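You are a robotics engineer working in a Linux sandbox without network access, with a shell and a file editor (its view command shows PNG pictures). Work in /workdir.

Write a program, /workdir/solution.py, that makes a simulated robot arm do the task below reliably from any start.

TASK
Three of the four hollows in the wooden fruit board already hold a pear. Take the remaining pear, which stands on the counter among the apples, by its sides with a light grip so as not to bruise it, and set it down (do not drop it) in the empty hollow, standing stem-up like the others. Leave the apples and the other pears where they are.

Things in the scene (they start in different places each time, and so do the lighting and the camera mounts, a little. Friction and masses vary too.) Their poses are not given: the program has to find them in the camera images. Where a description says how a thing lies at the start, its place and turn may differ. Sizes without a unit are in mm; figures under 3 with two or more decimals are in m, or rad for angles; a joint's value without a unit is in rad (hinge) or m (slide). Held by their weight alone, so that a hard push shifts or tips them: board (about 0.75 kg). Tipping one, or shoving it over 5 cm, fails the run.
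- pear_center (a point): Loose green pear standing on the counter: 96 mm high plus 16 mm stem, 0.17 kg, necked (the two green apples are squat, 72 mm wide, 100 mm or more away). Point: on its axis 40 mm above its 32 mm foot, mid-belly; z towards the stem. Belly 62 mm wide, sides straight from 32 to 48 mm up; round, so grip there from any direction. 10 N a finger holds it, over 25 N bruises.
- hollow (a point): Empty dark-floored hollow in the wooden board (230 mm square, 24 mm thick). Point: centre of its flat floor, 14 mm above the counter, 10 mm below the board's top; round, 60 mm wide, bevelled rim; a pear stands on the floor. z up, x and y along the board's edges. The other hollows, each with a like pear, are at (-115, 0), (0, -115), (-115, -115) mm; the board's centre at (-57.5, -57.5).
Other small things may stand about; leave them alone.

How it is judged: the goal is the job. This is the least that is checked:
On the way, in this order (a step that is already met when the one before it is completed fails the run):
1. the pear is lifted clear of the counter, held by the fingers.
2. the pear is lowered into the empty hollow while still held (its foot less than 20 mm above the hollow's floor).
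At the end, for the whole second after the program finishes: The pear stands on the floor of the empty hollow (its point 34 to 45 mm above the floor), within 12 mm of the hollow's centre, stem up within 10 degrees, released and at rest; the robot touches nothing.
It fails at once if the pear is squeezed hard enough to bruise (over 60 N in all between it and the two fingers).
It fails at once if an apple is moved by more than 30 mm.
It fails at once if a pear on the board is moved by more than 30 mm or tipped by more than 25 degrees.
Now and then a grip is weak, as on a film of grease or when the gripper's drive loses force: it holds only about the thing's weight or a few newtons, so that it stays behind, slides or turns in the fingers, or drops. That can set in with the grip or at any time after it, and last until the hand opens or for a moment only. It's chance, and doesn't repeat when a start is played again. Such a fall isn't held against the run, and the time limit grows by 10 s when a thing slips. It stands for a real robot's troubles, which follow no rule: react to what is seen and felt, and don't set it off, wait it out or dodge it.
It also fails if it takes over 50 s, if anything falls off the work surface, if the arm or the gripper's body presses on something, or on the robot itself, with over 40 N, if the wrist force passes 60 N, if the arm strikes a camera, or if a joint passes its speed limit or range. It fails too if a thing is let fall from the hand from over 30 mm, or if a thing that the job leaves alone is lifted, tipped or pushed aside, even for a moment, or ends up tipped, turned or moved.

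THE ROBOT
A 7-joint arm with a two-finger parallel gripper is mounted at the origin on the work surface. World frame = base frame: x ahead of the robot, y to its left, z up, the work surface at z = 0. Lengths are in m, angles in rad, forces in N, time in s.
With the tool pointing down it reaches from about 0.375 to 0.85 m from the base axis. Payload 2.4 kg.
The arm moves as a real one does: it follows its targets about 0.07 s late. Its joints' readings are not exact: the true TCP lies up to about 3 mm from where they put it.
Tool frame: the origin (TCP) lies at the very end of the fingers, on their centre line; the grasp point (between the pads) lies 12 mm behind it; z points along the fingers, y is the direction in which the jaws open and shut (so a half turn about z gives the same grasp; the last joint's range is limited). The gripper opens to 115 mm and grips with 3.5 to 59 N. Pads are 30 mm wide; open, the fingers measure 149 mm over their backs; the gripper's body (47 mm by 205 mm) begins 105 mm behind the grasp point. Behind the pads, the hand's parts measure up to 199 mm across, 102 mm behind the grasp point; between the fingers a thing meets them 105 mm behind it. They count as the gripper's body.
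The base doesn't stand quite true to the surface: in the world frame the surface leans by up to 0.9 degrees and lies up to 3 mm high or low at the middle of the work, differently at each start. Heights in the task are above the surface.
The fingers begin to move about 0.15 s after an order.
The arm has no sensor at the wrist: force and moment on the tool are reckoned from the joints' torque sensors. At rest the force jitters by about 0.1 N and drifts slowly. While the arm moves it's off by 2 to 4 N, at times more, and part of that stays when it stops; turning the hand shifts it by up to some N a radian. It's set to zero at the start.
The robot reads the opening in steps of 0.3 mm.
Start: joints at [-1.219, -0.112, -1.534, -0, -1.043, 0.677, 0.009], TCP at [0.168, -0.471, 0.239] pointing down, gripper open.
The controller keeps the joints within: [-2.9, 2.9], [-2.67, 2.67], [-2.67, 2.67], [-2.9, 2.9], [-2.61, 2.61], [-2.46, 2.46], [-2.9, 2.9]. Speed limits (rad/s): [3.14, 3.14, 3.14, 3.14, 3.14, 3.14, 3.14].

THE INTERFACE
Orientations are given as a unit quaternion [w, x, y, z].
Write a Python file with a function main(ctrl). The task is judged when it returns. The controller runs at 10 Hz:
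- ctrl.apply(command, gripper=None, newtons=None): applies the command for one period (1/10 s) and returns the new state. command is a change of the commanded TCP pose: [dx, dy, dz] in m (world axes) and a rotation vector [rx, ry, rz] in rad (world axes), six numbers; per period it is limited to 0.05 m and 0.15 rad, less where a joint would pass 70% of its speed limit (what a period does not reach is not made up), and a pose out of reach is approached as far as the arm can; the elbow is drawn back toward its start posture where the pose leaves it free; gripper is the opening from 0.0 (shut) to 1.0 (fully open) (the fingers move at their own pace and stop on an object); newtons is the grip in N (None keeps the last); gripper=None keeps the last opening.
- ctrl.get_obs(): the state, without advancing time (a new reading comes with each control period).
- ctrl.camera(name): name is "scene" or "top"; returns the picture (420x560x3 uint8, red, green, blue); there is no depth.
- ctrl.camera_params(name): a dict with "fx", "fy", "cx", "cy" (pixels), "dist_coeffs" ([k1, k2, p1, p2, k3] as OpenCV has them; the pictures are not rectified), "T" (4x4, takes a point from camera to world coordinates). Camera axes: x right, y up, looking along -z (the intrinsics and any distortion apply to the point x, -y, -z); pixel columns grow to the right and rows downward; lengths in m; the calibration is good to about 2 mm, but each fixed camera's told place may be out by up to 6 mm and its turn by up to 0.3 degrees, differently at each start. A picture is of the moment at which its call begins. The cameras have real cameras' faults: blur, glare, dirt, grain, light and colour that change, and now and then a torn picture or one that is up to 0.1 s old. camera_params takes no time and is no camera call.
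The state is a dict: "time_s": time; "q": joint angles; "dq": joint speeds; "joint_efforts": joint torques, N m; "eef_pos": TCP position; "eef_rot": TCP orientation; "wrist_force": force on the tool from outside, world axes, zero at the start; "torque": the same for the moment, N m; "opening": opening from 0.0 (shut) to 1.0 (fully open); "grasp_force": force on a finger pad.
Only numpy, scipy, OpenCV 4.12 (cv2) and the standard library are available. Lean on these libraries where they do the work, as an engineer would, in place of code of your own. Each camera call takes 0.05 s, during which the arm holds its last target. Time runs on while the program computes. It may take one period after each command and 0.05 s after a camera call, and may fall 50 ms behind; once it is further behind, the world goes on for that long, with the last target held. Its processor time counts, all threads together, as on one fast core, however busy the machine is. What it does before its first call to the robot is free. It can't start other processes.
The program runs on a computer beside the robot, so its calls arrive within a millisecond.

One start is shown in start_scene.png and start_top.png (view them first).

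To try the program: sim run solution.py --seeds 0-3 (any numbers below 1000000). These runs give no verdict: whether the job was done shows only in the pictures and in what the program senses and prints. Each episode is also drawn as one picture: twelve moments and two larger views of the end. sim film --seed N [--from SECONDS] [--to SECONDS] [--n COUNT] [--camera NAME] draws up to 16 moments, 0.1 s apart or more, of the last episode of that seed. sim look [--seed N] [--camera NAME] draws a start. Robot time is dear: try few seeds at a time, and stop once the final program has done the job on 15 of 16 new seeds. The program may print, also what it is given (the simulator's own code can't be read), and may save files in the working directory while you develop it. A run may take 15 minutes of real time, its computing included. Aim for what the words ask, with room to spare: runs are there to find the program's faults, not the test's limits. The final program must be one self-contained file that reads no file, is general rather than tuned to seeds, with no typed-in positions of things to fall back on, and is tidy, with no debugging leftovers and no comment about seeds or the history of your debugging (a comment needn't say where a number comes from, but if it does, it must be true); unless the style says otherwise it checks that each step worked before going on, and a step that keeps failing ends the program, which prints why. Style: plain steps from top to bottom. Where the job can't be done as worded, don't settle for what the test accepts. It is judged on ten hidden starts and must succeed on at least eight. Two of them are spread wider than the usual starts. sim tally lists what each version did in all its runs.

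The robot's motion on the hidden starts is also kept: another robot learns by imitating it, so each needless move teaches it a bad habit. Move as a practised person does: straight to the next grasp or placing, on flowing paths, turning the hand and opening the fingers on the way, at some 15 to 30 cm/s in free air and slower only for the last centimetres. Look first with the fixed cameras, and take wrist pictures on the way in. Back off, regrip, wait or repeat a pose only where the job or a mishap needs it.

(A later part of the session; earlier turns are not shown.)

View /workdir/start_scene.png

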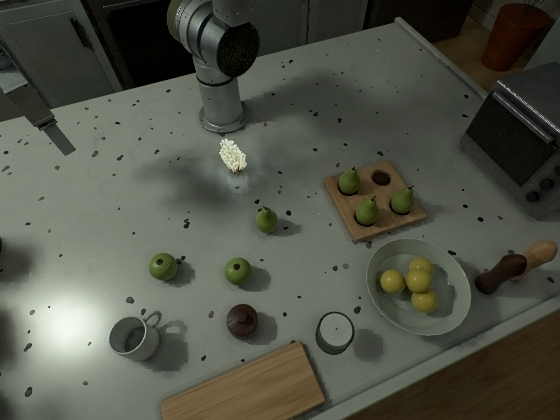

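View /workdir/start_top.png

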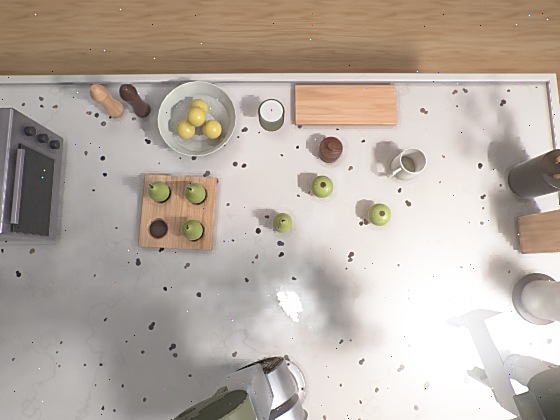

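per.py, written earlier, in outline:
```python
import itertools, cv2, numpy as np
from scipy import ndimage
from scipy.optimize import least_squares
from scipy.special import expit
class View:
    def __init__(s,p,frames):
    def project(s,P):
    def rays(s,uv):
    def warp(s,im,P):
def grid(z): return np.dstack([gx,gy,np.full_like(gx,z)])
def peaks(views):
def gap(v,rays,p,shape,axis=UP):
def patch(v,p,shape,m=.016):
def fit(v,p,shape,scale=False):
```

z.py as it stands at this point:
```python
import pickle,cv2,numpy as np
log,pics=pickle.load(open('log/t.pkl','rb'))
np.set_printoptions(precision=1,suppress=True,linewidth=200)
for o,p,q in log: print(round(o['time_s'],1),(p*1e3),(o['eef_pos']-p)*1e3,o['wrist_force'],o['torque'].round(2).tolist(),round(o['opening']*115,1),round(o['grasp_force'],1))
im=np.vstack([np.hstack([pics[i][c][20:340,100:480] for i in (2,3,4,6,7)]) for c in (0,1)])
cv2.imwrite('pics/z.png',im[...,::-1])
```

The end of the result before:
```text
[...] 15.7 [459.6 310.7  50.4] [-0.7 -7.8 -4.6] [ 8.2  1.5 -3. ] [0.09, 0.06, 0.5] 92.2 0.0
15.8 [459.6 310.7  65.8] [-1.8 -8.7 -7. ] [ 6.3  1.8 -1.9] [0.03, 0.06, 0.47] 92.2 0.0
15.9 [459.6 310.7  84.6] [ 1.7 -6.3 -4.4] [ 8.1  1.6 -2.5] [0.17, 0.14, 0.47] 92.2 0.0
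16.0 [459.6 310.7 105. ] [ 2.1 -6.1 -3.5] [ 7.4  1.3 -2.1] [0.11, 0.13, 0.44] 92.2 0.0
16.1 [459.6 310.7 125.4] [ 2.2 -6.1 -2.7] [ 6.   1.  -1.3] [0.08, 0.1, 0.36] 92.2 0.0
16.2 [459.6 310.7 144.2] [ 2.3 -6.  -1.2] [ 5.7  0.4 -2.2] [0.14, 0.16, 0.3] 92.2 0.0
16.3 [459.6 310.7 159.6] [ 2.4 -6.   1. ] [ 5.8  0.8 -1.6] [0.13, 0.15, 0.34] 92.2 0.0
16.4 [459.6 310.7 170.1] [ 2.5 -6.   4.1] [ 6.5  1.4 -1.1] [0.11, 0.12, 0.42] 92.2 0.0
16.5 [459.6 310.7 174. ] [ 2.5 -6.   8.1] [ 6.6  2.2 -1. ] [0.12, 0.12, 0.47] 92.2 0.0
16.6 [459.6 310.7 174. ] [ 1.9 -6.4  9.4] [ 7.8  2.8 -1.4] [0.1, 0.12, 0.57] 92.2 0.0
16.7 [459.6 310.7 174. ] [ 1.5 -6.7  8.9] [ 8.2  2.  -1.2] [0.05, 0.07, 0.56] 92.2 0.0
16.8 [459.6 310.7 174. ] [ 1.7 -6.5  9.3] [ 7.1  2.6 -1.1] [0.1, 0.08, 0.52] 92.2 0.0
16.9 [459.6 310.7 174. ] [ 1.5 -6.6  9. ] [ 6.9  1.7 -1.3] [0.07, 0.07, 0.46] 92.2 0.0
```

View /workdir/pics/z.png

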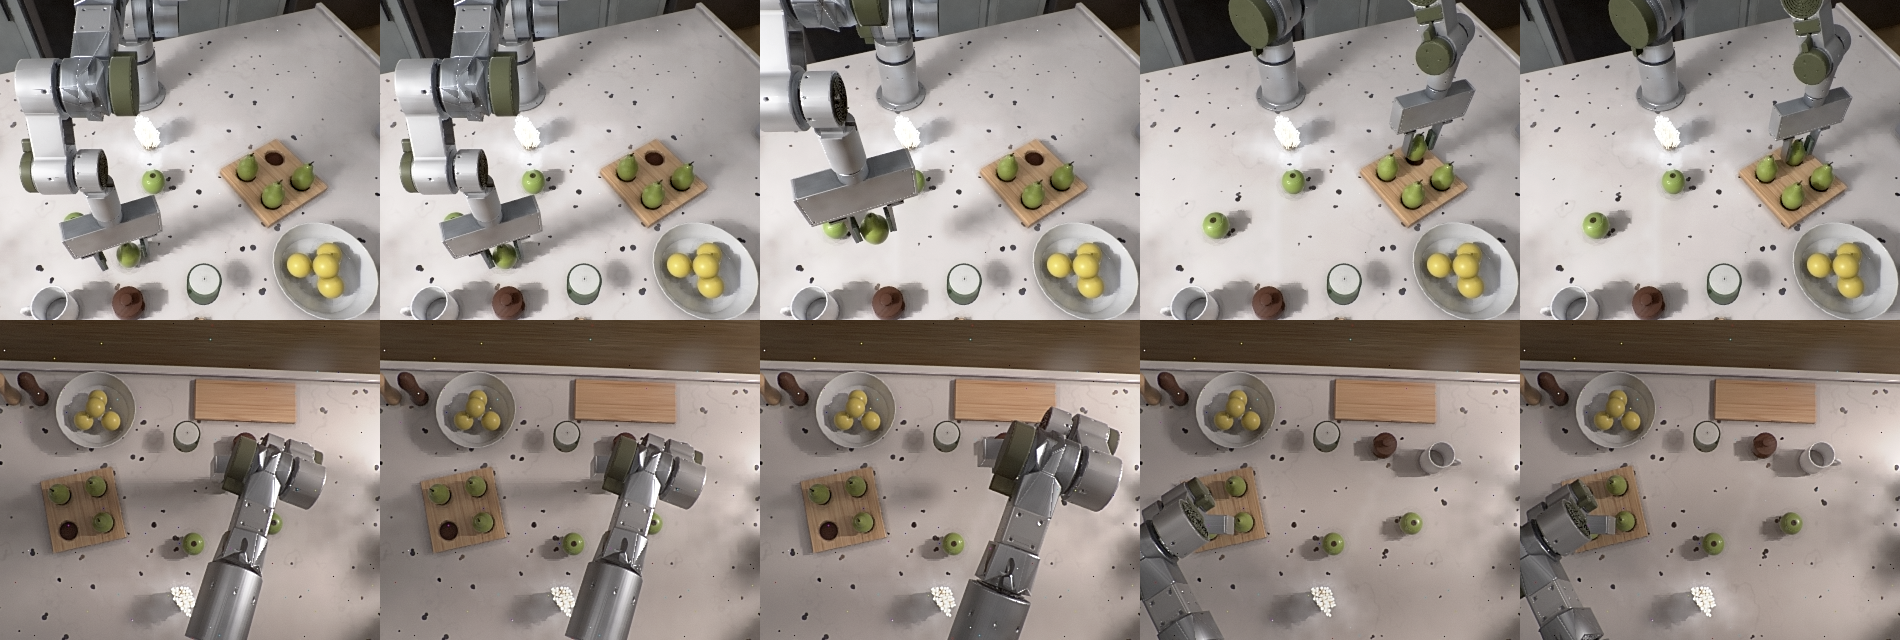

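```bash
cd /workdir; cat > z.py <<'E'
import pickle,cv2,numpy as np
from per import *
out=[]
for k in range(0,24,2):
    k+= (k//2)%2
    d=pickle.load(open('data/%03d.pkl'%k,'rb'))
    V=[View(d[n+'_p'],d[n]) for n in ('scene','top')]
    P,s=peaks(V)
    L=[p for p in P[:6] if p[1]<-.05]
    off=np.mean([(lambda a:a[0][0]-a[1][0])([fit(v,[*p,.038],PEAR) for v in V]) for p in L],0)
    W=[v.warp(cv2.GaussianBlur(v.rgb,(0,0),.8),grid(0)+sg*off/2) for v,sg in zip(V,(1,-1))]
    Ls=[np.log(cv2.morphologyEx(w,cv2.MORPH_CLOSE,np.ones((1,1),np.uint8))+.05) for w in W]
    D=Ls[0]-Ls[1]
    q=lambda a:np.clip(a*100+128,0,255).astype(np.uint8)
    bg=(cv2.medianBlur(q(D),41).astype(np.float32)-128)/100
    E=np.abs(D-bg).max(2)
    m=(E>.16).astype(np.uint8)
    m=cv2.morphologyEx(m,cv2.MORPH_OPEN,np.ones((3,3),np.uint8))
    a=np.clip(W[1]*150,0,255).astype(np.uint8); b=np.dstack([np.clip(E*500,0,255).astype(np.uint8)]*3); b[m>0,2]=0
    out.append(cv2.resize(np.hstack([a[::-1,::-1],b[::-1,::-1]]),None,fx=2,fy=2))
cv2.imwrite('pics/z.png',np.vstack([np.hstack(out[i:i+2]) for i in range(0,12,2)])[...,::-1])
E
python3 z.py
```

View /workdir/pics/z.png

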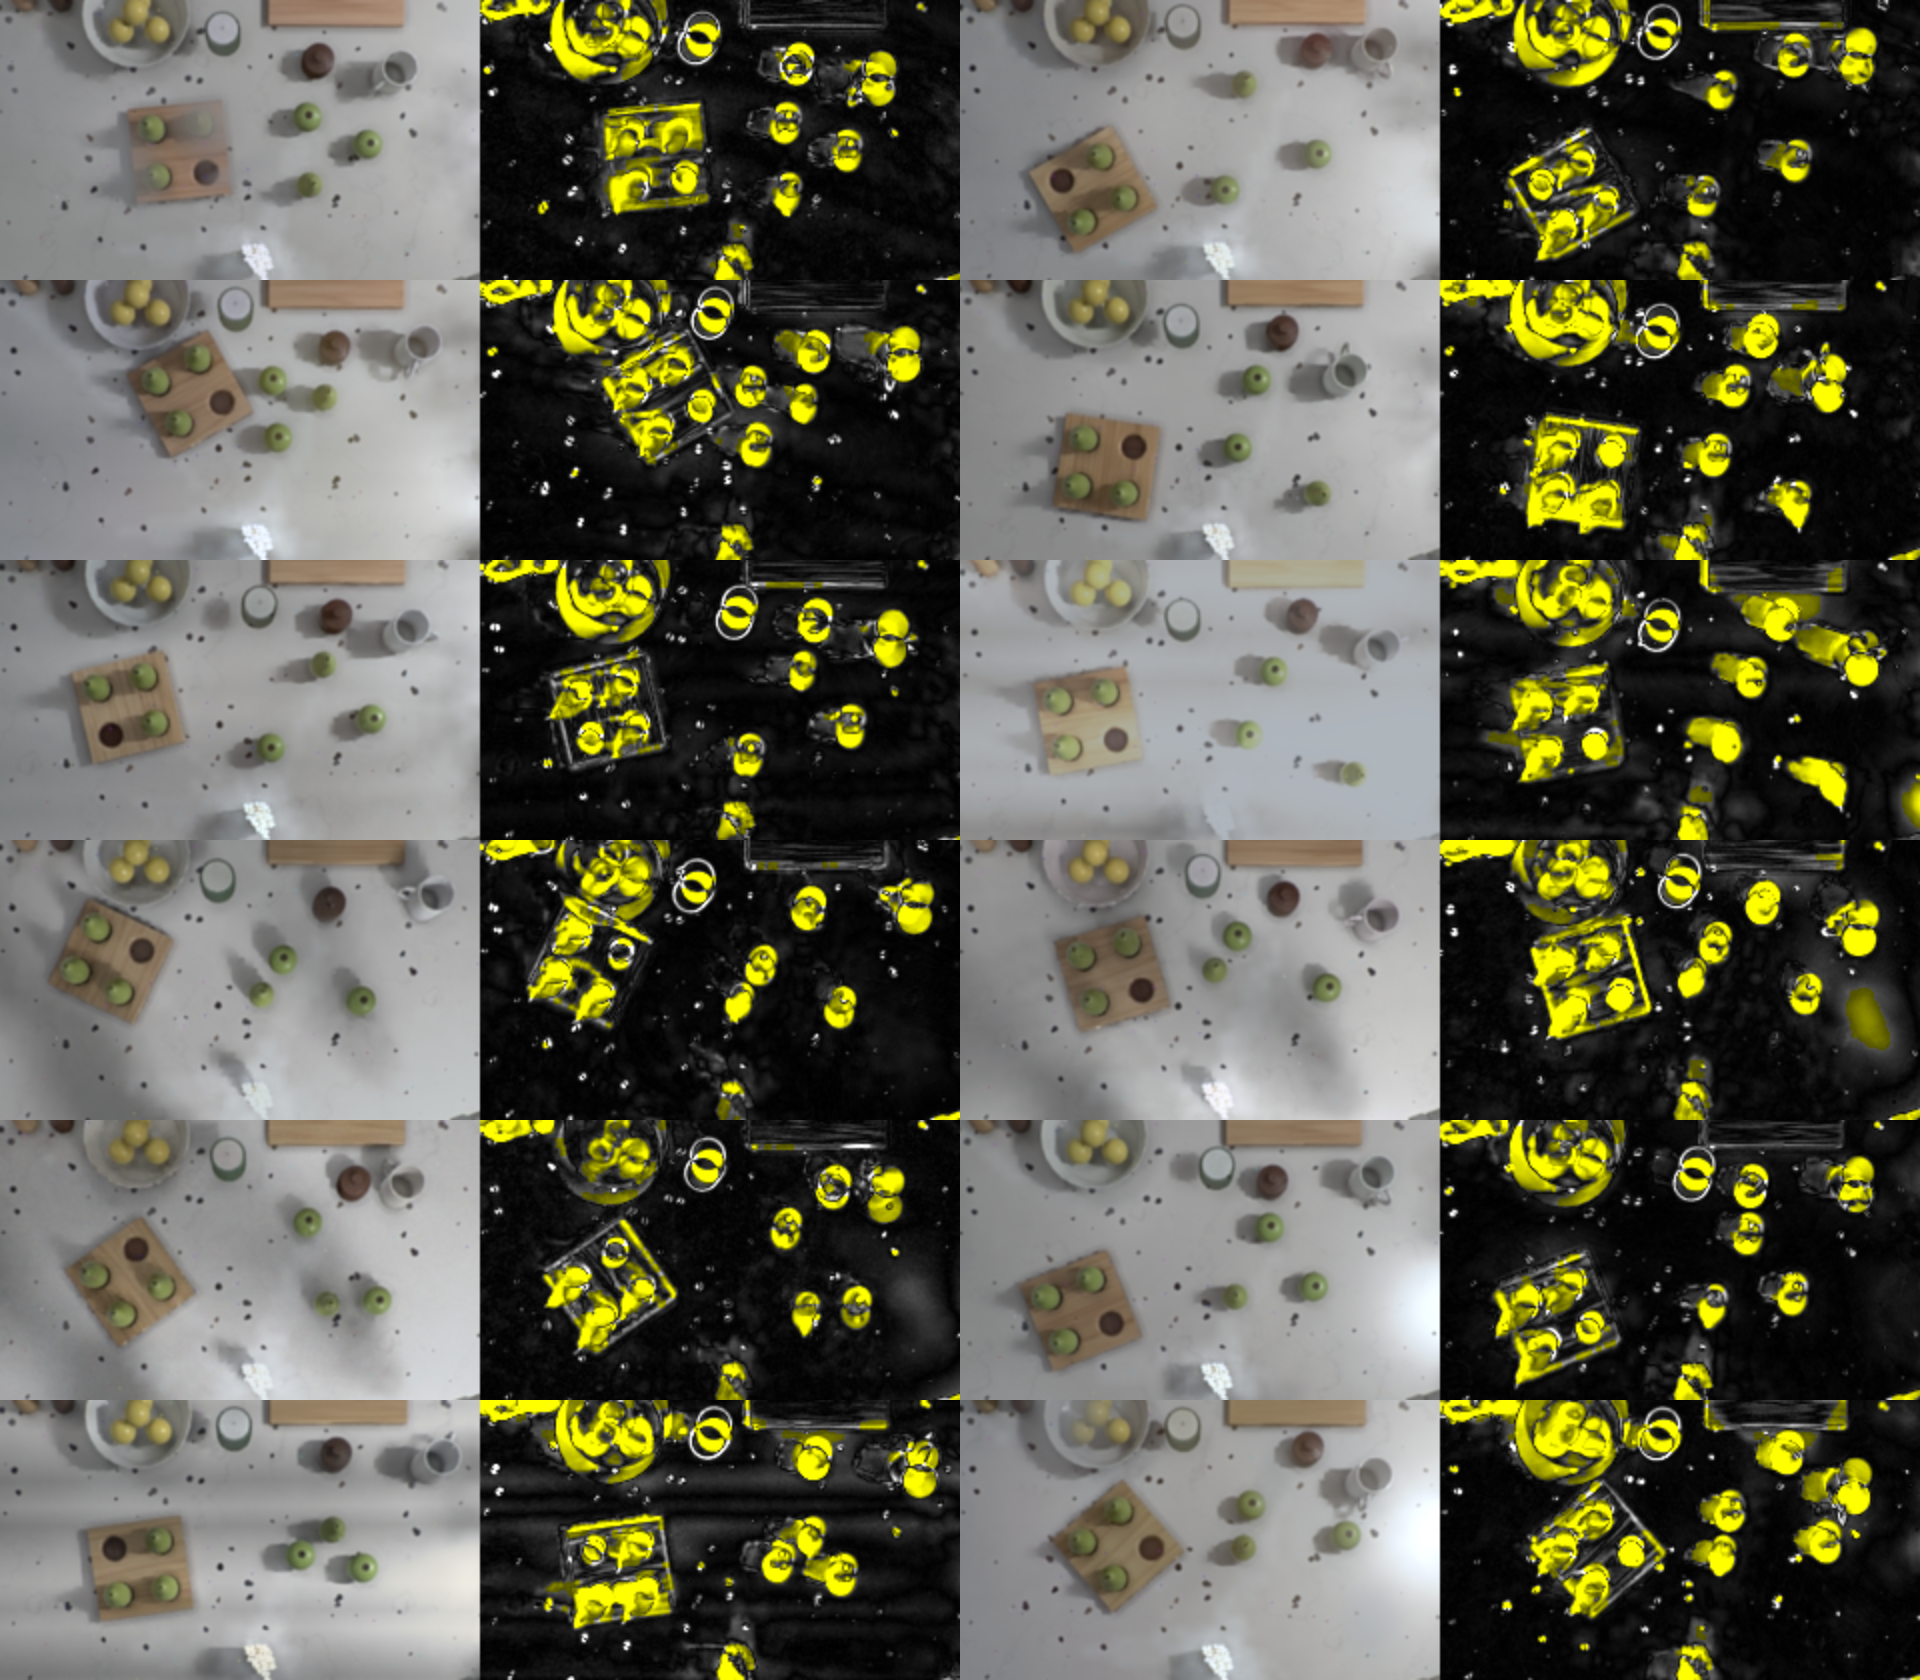

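```bash
cd /workdir; cat > t2.py <<'E'
import numpy as np,pickle
from scipy.spatial.transform import Rotation as Rot
def main(ctrl):
    log=[]
    def R(o): return Rot.from_quat(o['eef_rot'],scalar_first=True)
    def go(p,Rg,hold=2):
        for i in range(60):
            o=ctrl.get_obs(); e=p-o['eef_pos']; r=(Rg*R(o).inv()).as_rotvec()
            n=max(np.linalg.norm(e)/.025,np.linalg.norm(r)/.11,2.)
            log.append(ctrl.apply(np.r_[e,r]/n))
            if np.linalg.norm(e)<.004 and np.linalg.norm(r)<.02: break
        print(round(o['time_s'],1),p,(e*1e3).round(0),r.round(2),o['q'].round(2),o['wrist_force'].round(1))
    def pose(az,t):
        az=np.radians(az)
        return Rot.from_euler('z',az-np.pi)*Rot.from_euler('y',-np.radians(t))*Rot.from_matrix(np.diag([-1,1,-1.]))
    p=np.array([.52,-.1,.22])
    go(p,pose(180,0))
    for az in (180,135,90,45): go(p,pose(az,45))
    go(p,pose(180,0))
    for az in (225,270,315): go(p,pose(az,45))
    go(p,pose(180,0)); go(p,pose(180,-45)); go(p,pose(180,0)); go(np.array([.33,-.1,.22]),pose(180,0))
    pickle.dump(log,open('log/k.pkl','wb'))
E
sim run t2.py --seeds 8
```

```text
seed 8: ran (19.4 s)
  peaks (forces smoothed over 0.04 s; joint_speed as a share of its limit): {'wrist_N': 6.38, 'joint_speed': 0.7}
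  printed:
    2.7 [ 0.52 -0.1   0.22] [ 2.  1. -1.] [ 0. -0.  0.] [-0.18 -0.03 -1.5  -0.   -1.    0.68 -0.18] [6.5 0.  0.4]
    3.7 [ 0.52 -0.1   0.22] [1. 2. 2.] [0.   0.02 0.01] [-0.55 -0.98 -2.39  0.44 -1.03  0.01 -0.63] [ 4.8  2.  -0.5]
    4.9 [ 0.52 -0.1   0.22] [-2. -1.  2.] [ 0. -0.  0.] [ 0.48 -0.6  -2.25 -0.78 -0.99  0.31  1.4 ] [3.1 2.5 0.5]
    5.8 [ 0.52 -0.1   0.22] [-2.  0.  2.] [ 0.   -0.   -0.01] [ 0.43  0.08 -1.67 -0.71 -0.96  0.77  2.  ] [1.7 5.1 0.3]
    6.7 [ 0.52 -0.1   0.22] [-0.  3.  2.] [ 0. -0. -0.] [ 0.19  0.58 -1.04 -0.5  -0.96  1.2   2.41] [ 0.4  8.2 -0.1]
    9.1 [ 0.52 -0.1   0.22] [-1.  2.  1.] [0.01 0.   0.02] [-0.18 -0.04 -1.51 -0.01 -0.97  0.69 -0.16] [ 8.3 -0.1 -0.7]
    10.4 [ 0.52 -0.1   0.22] [0. 0. 3.] [-0.01  0.01 -0.01] [-0.9  -0.24 -1.94  0.79 -1.02  0.54 -1.75] [ 6.8  0.7 -0.1]
    11.3 [ 0.52 -0.1   0.22] [-2. -1.  2.] [-0.    0.    0.01] [-0.71  0.35 -1.31  0.63 -1.01  0.97 -2.17] [9.4 7.1 0.3]
    12.2 [ 0.52 -0.1   0.22] [-1. -3.  1.] [-0. -0.  0.] [-0.43  0.75 -0.77  0.36 -0.97  1.38 -2.63] [ 7.9 10.6  1.3]
    14.6 [ 0.52 -0.1   0.22] [ 1. -2. -0.] [-0.01  0.   -0.02] [-0.18 -0.04 -1.51  0.01 -0.97  0.69 -0.2 ] [ 8.   3.5 -0.9]
    16.0 [ 0.52 -0.1   0.22] [-0. -0. -3.] [ 0.    0.01 -0.  ] [-0.1   0.82 -0.67 -0.12 -0.88  1.54 -0.16] [ 8.4  1.3 -4.6]
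    17.0 [ 0.52 -0.1   0.22] [ 3. -0. -2.] [-0.    0.02  0.  ] [-0.19 -0.07 -1.53  0.   -0.97  0.69 -0.18] [2.9 1.  0.2]
    18.0 [ 0.33 -0.1   0.22] [ 2.  0. -1.] [0. 0. 0.] [-0.28 -0.57 -1.91 -0.   -1.23  0.58 -0.28] [ 5.   2.3 -0.3]
seed 8 drawn, picture: /workdir/pics/film_26_8.png
1 run
```

View /workdir/pics/film_26_8.png

```bash
cd /workdir; cat > kin.py <<'E'
import pickle,numpy as np
from scipy.spatial.transform import Rotation as Rot
from scipy.optimize import least_squares
np.set_printoptions(precision=3,suppress=True,linewidth=200)
L=pickle.load(open('log/k.pkl','rb'))+[l[0] for l in pickle.load(open('log/t.pkl','rb'))[0]]
Q=np.array([o['q'] for o in L]);P=np.array([o['eef_pos'] for o in L]);RR=Rot.from_quat([o['eef_rot'] for o in L],scalar_first=True)
import itertools
best=[]
for s4,s7 in itertools.product((1,-1),(1,-1)):
    A=np.array([[0,0,1],[0,1,0],[0,-1,0],[0,0,s4],[0,-1,0],[0,1,0],[0,0,s7.__float__()]])
    R=Rot.identity(len(Q));Rs=[]
    for i in range(7): R=R*Rot.from_rotvec(Q[:,i:i+1]*A[i]); Rs.append(R.as_matrix())
    E=R.inv()*RR; e=(E*E.mean().inv()).magnitude().max()
    M=np.concatenate([np.tile(np.eye(3),(len(Q),1,1))]+Rs,2).reshape(-1,24)
    x=np.linalg.lstsq(M,P.ravel(),rcond=1e-4)[0]
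    print(s4,s7,e,E.mean().as_rotvec(),np.abs(M@x-P.ravel()).max()); 
    if e<.02: print(x.reshape(-1,3))
E
python3 kin.py
```

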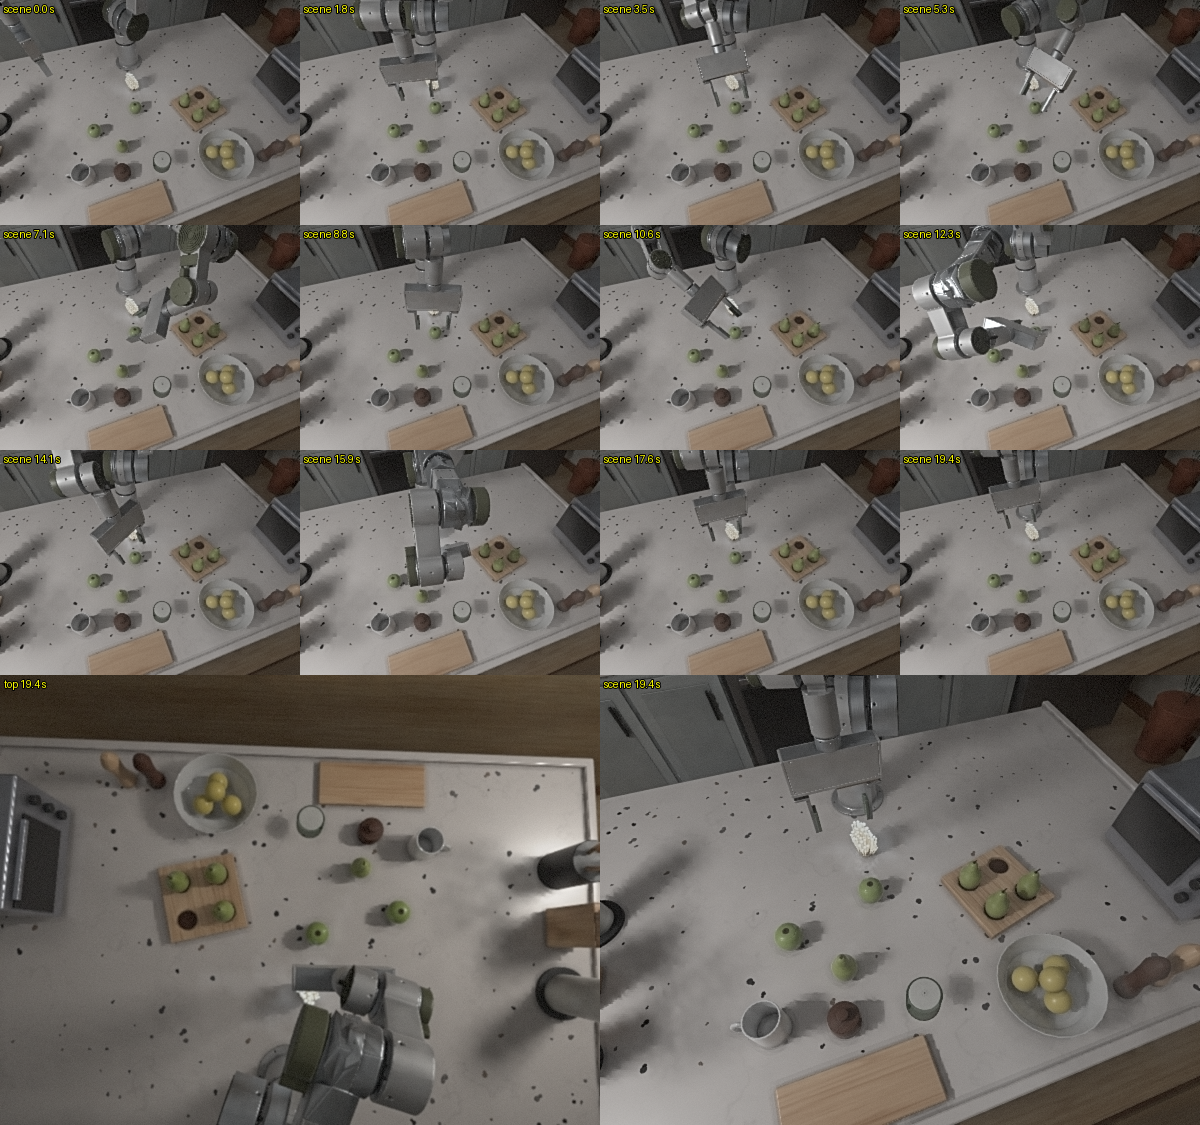

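```text
1 1 1.3660295214675883e-15 [ 0.  0. -0.] 1.4432899320127035e-15
[[-0.     0.     0.161]
 [-0.     0.004  0.161]
 [-0.     0.004  0.324]
 [-0.     0.004  0.229]
 [ 0.    -0.006  0.229]
 [-0.    -0.006  0.134]
 [ 0.    -0.006  0.185]
 [-0.     0.     0.185]]
1 -1 3.1306574975524377 [0.    0.    0.013] 1.1934897514720433e-15
-1 1 1.3891289150659427 [ 0.01  -0.206 -0.006] 0.11062862019585987
-1 -1 3.111093245817414 [ 0.024 -0.     0.027] 0.10715765909082889
```

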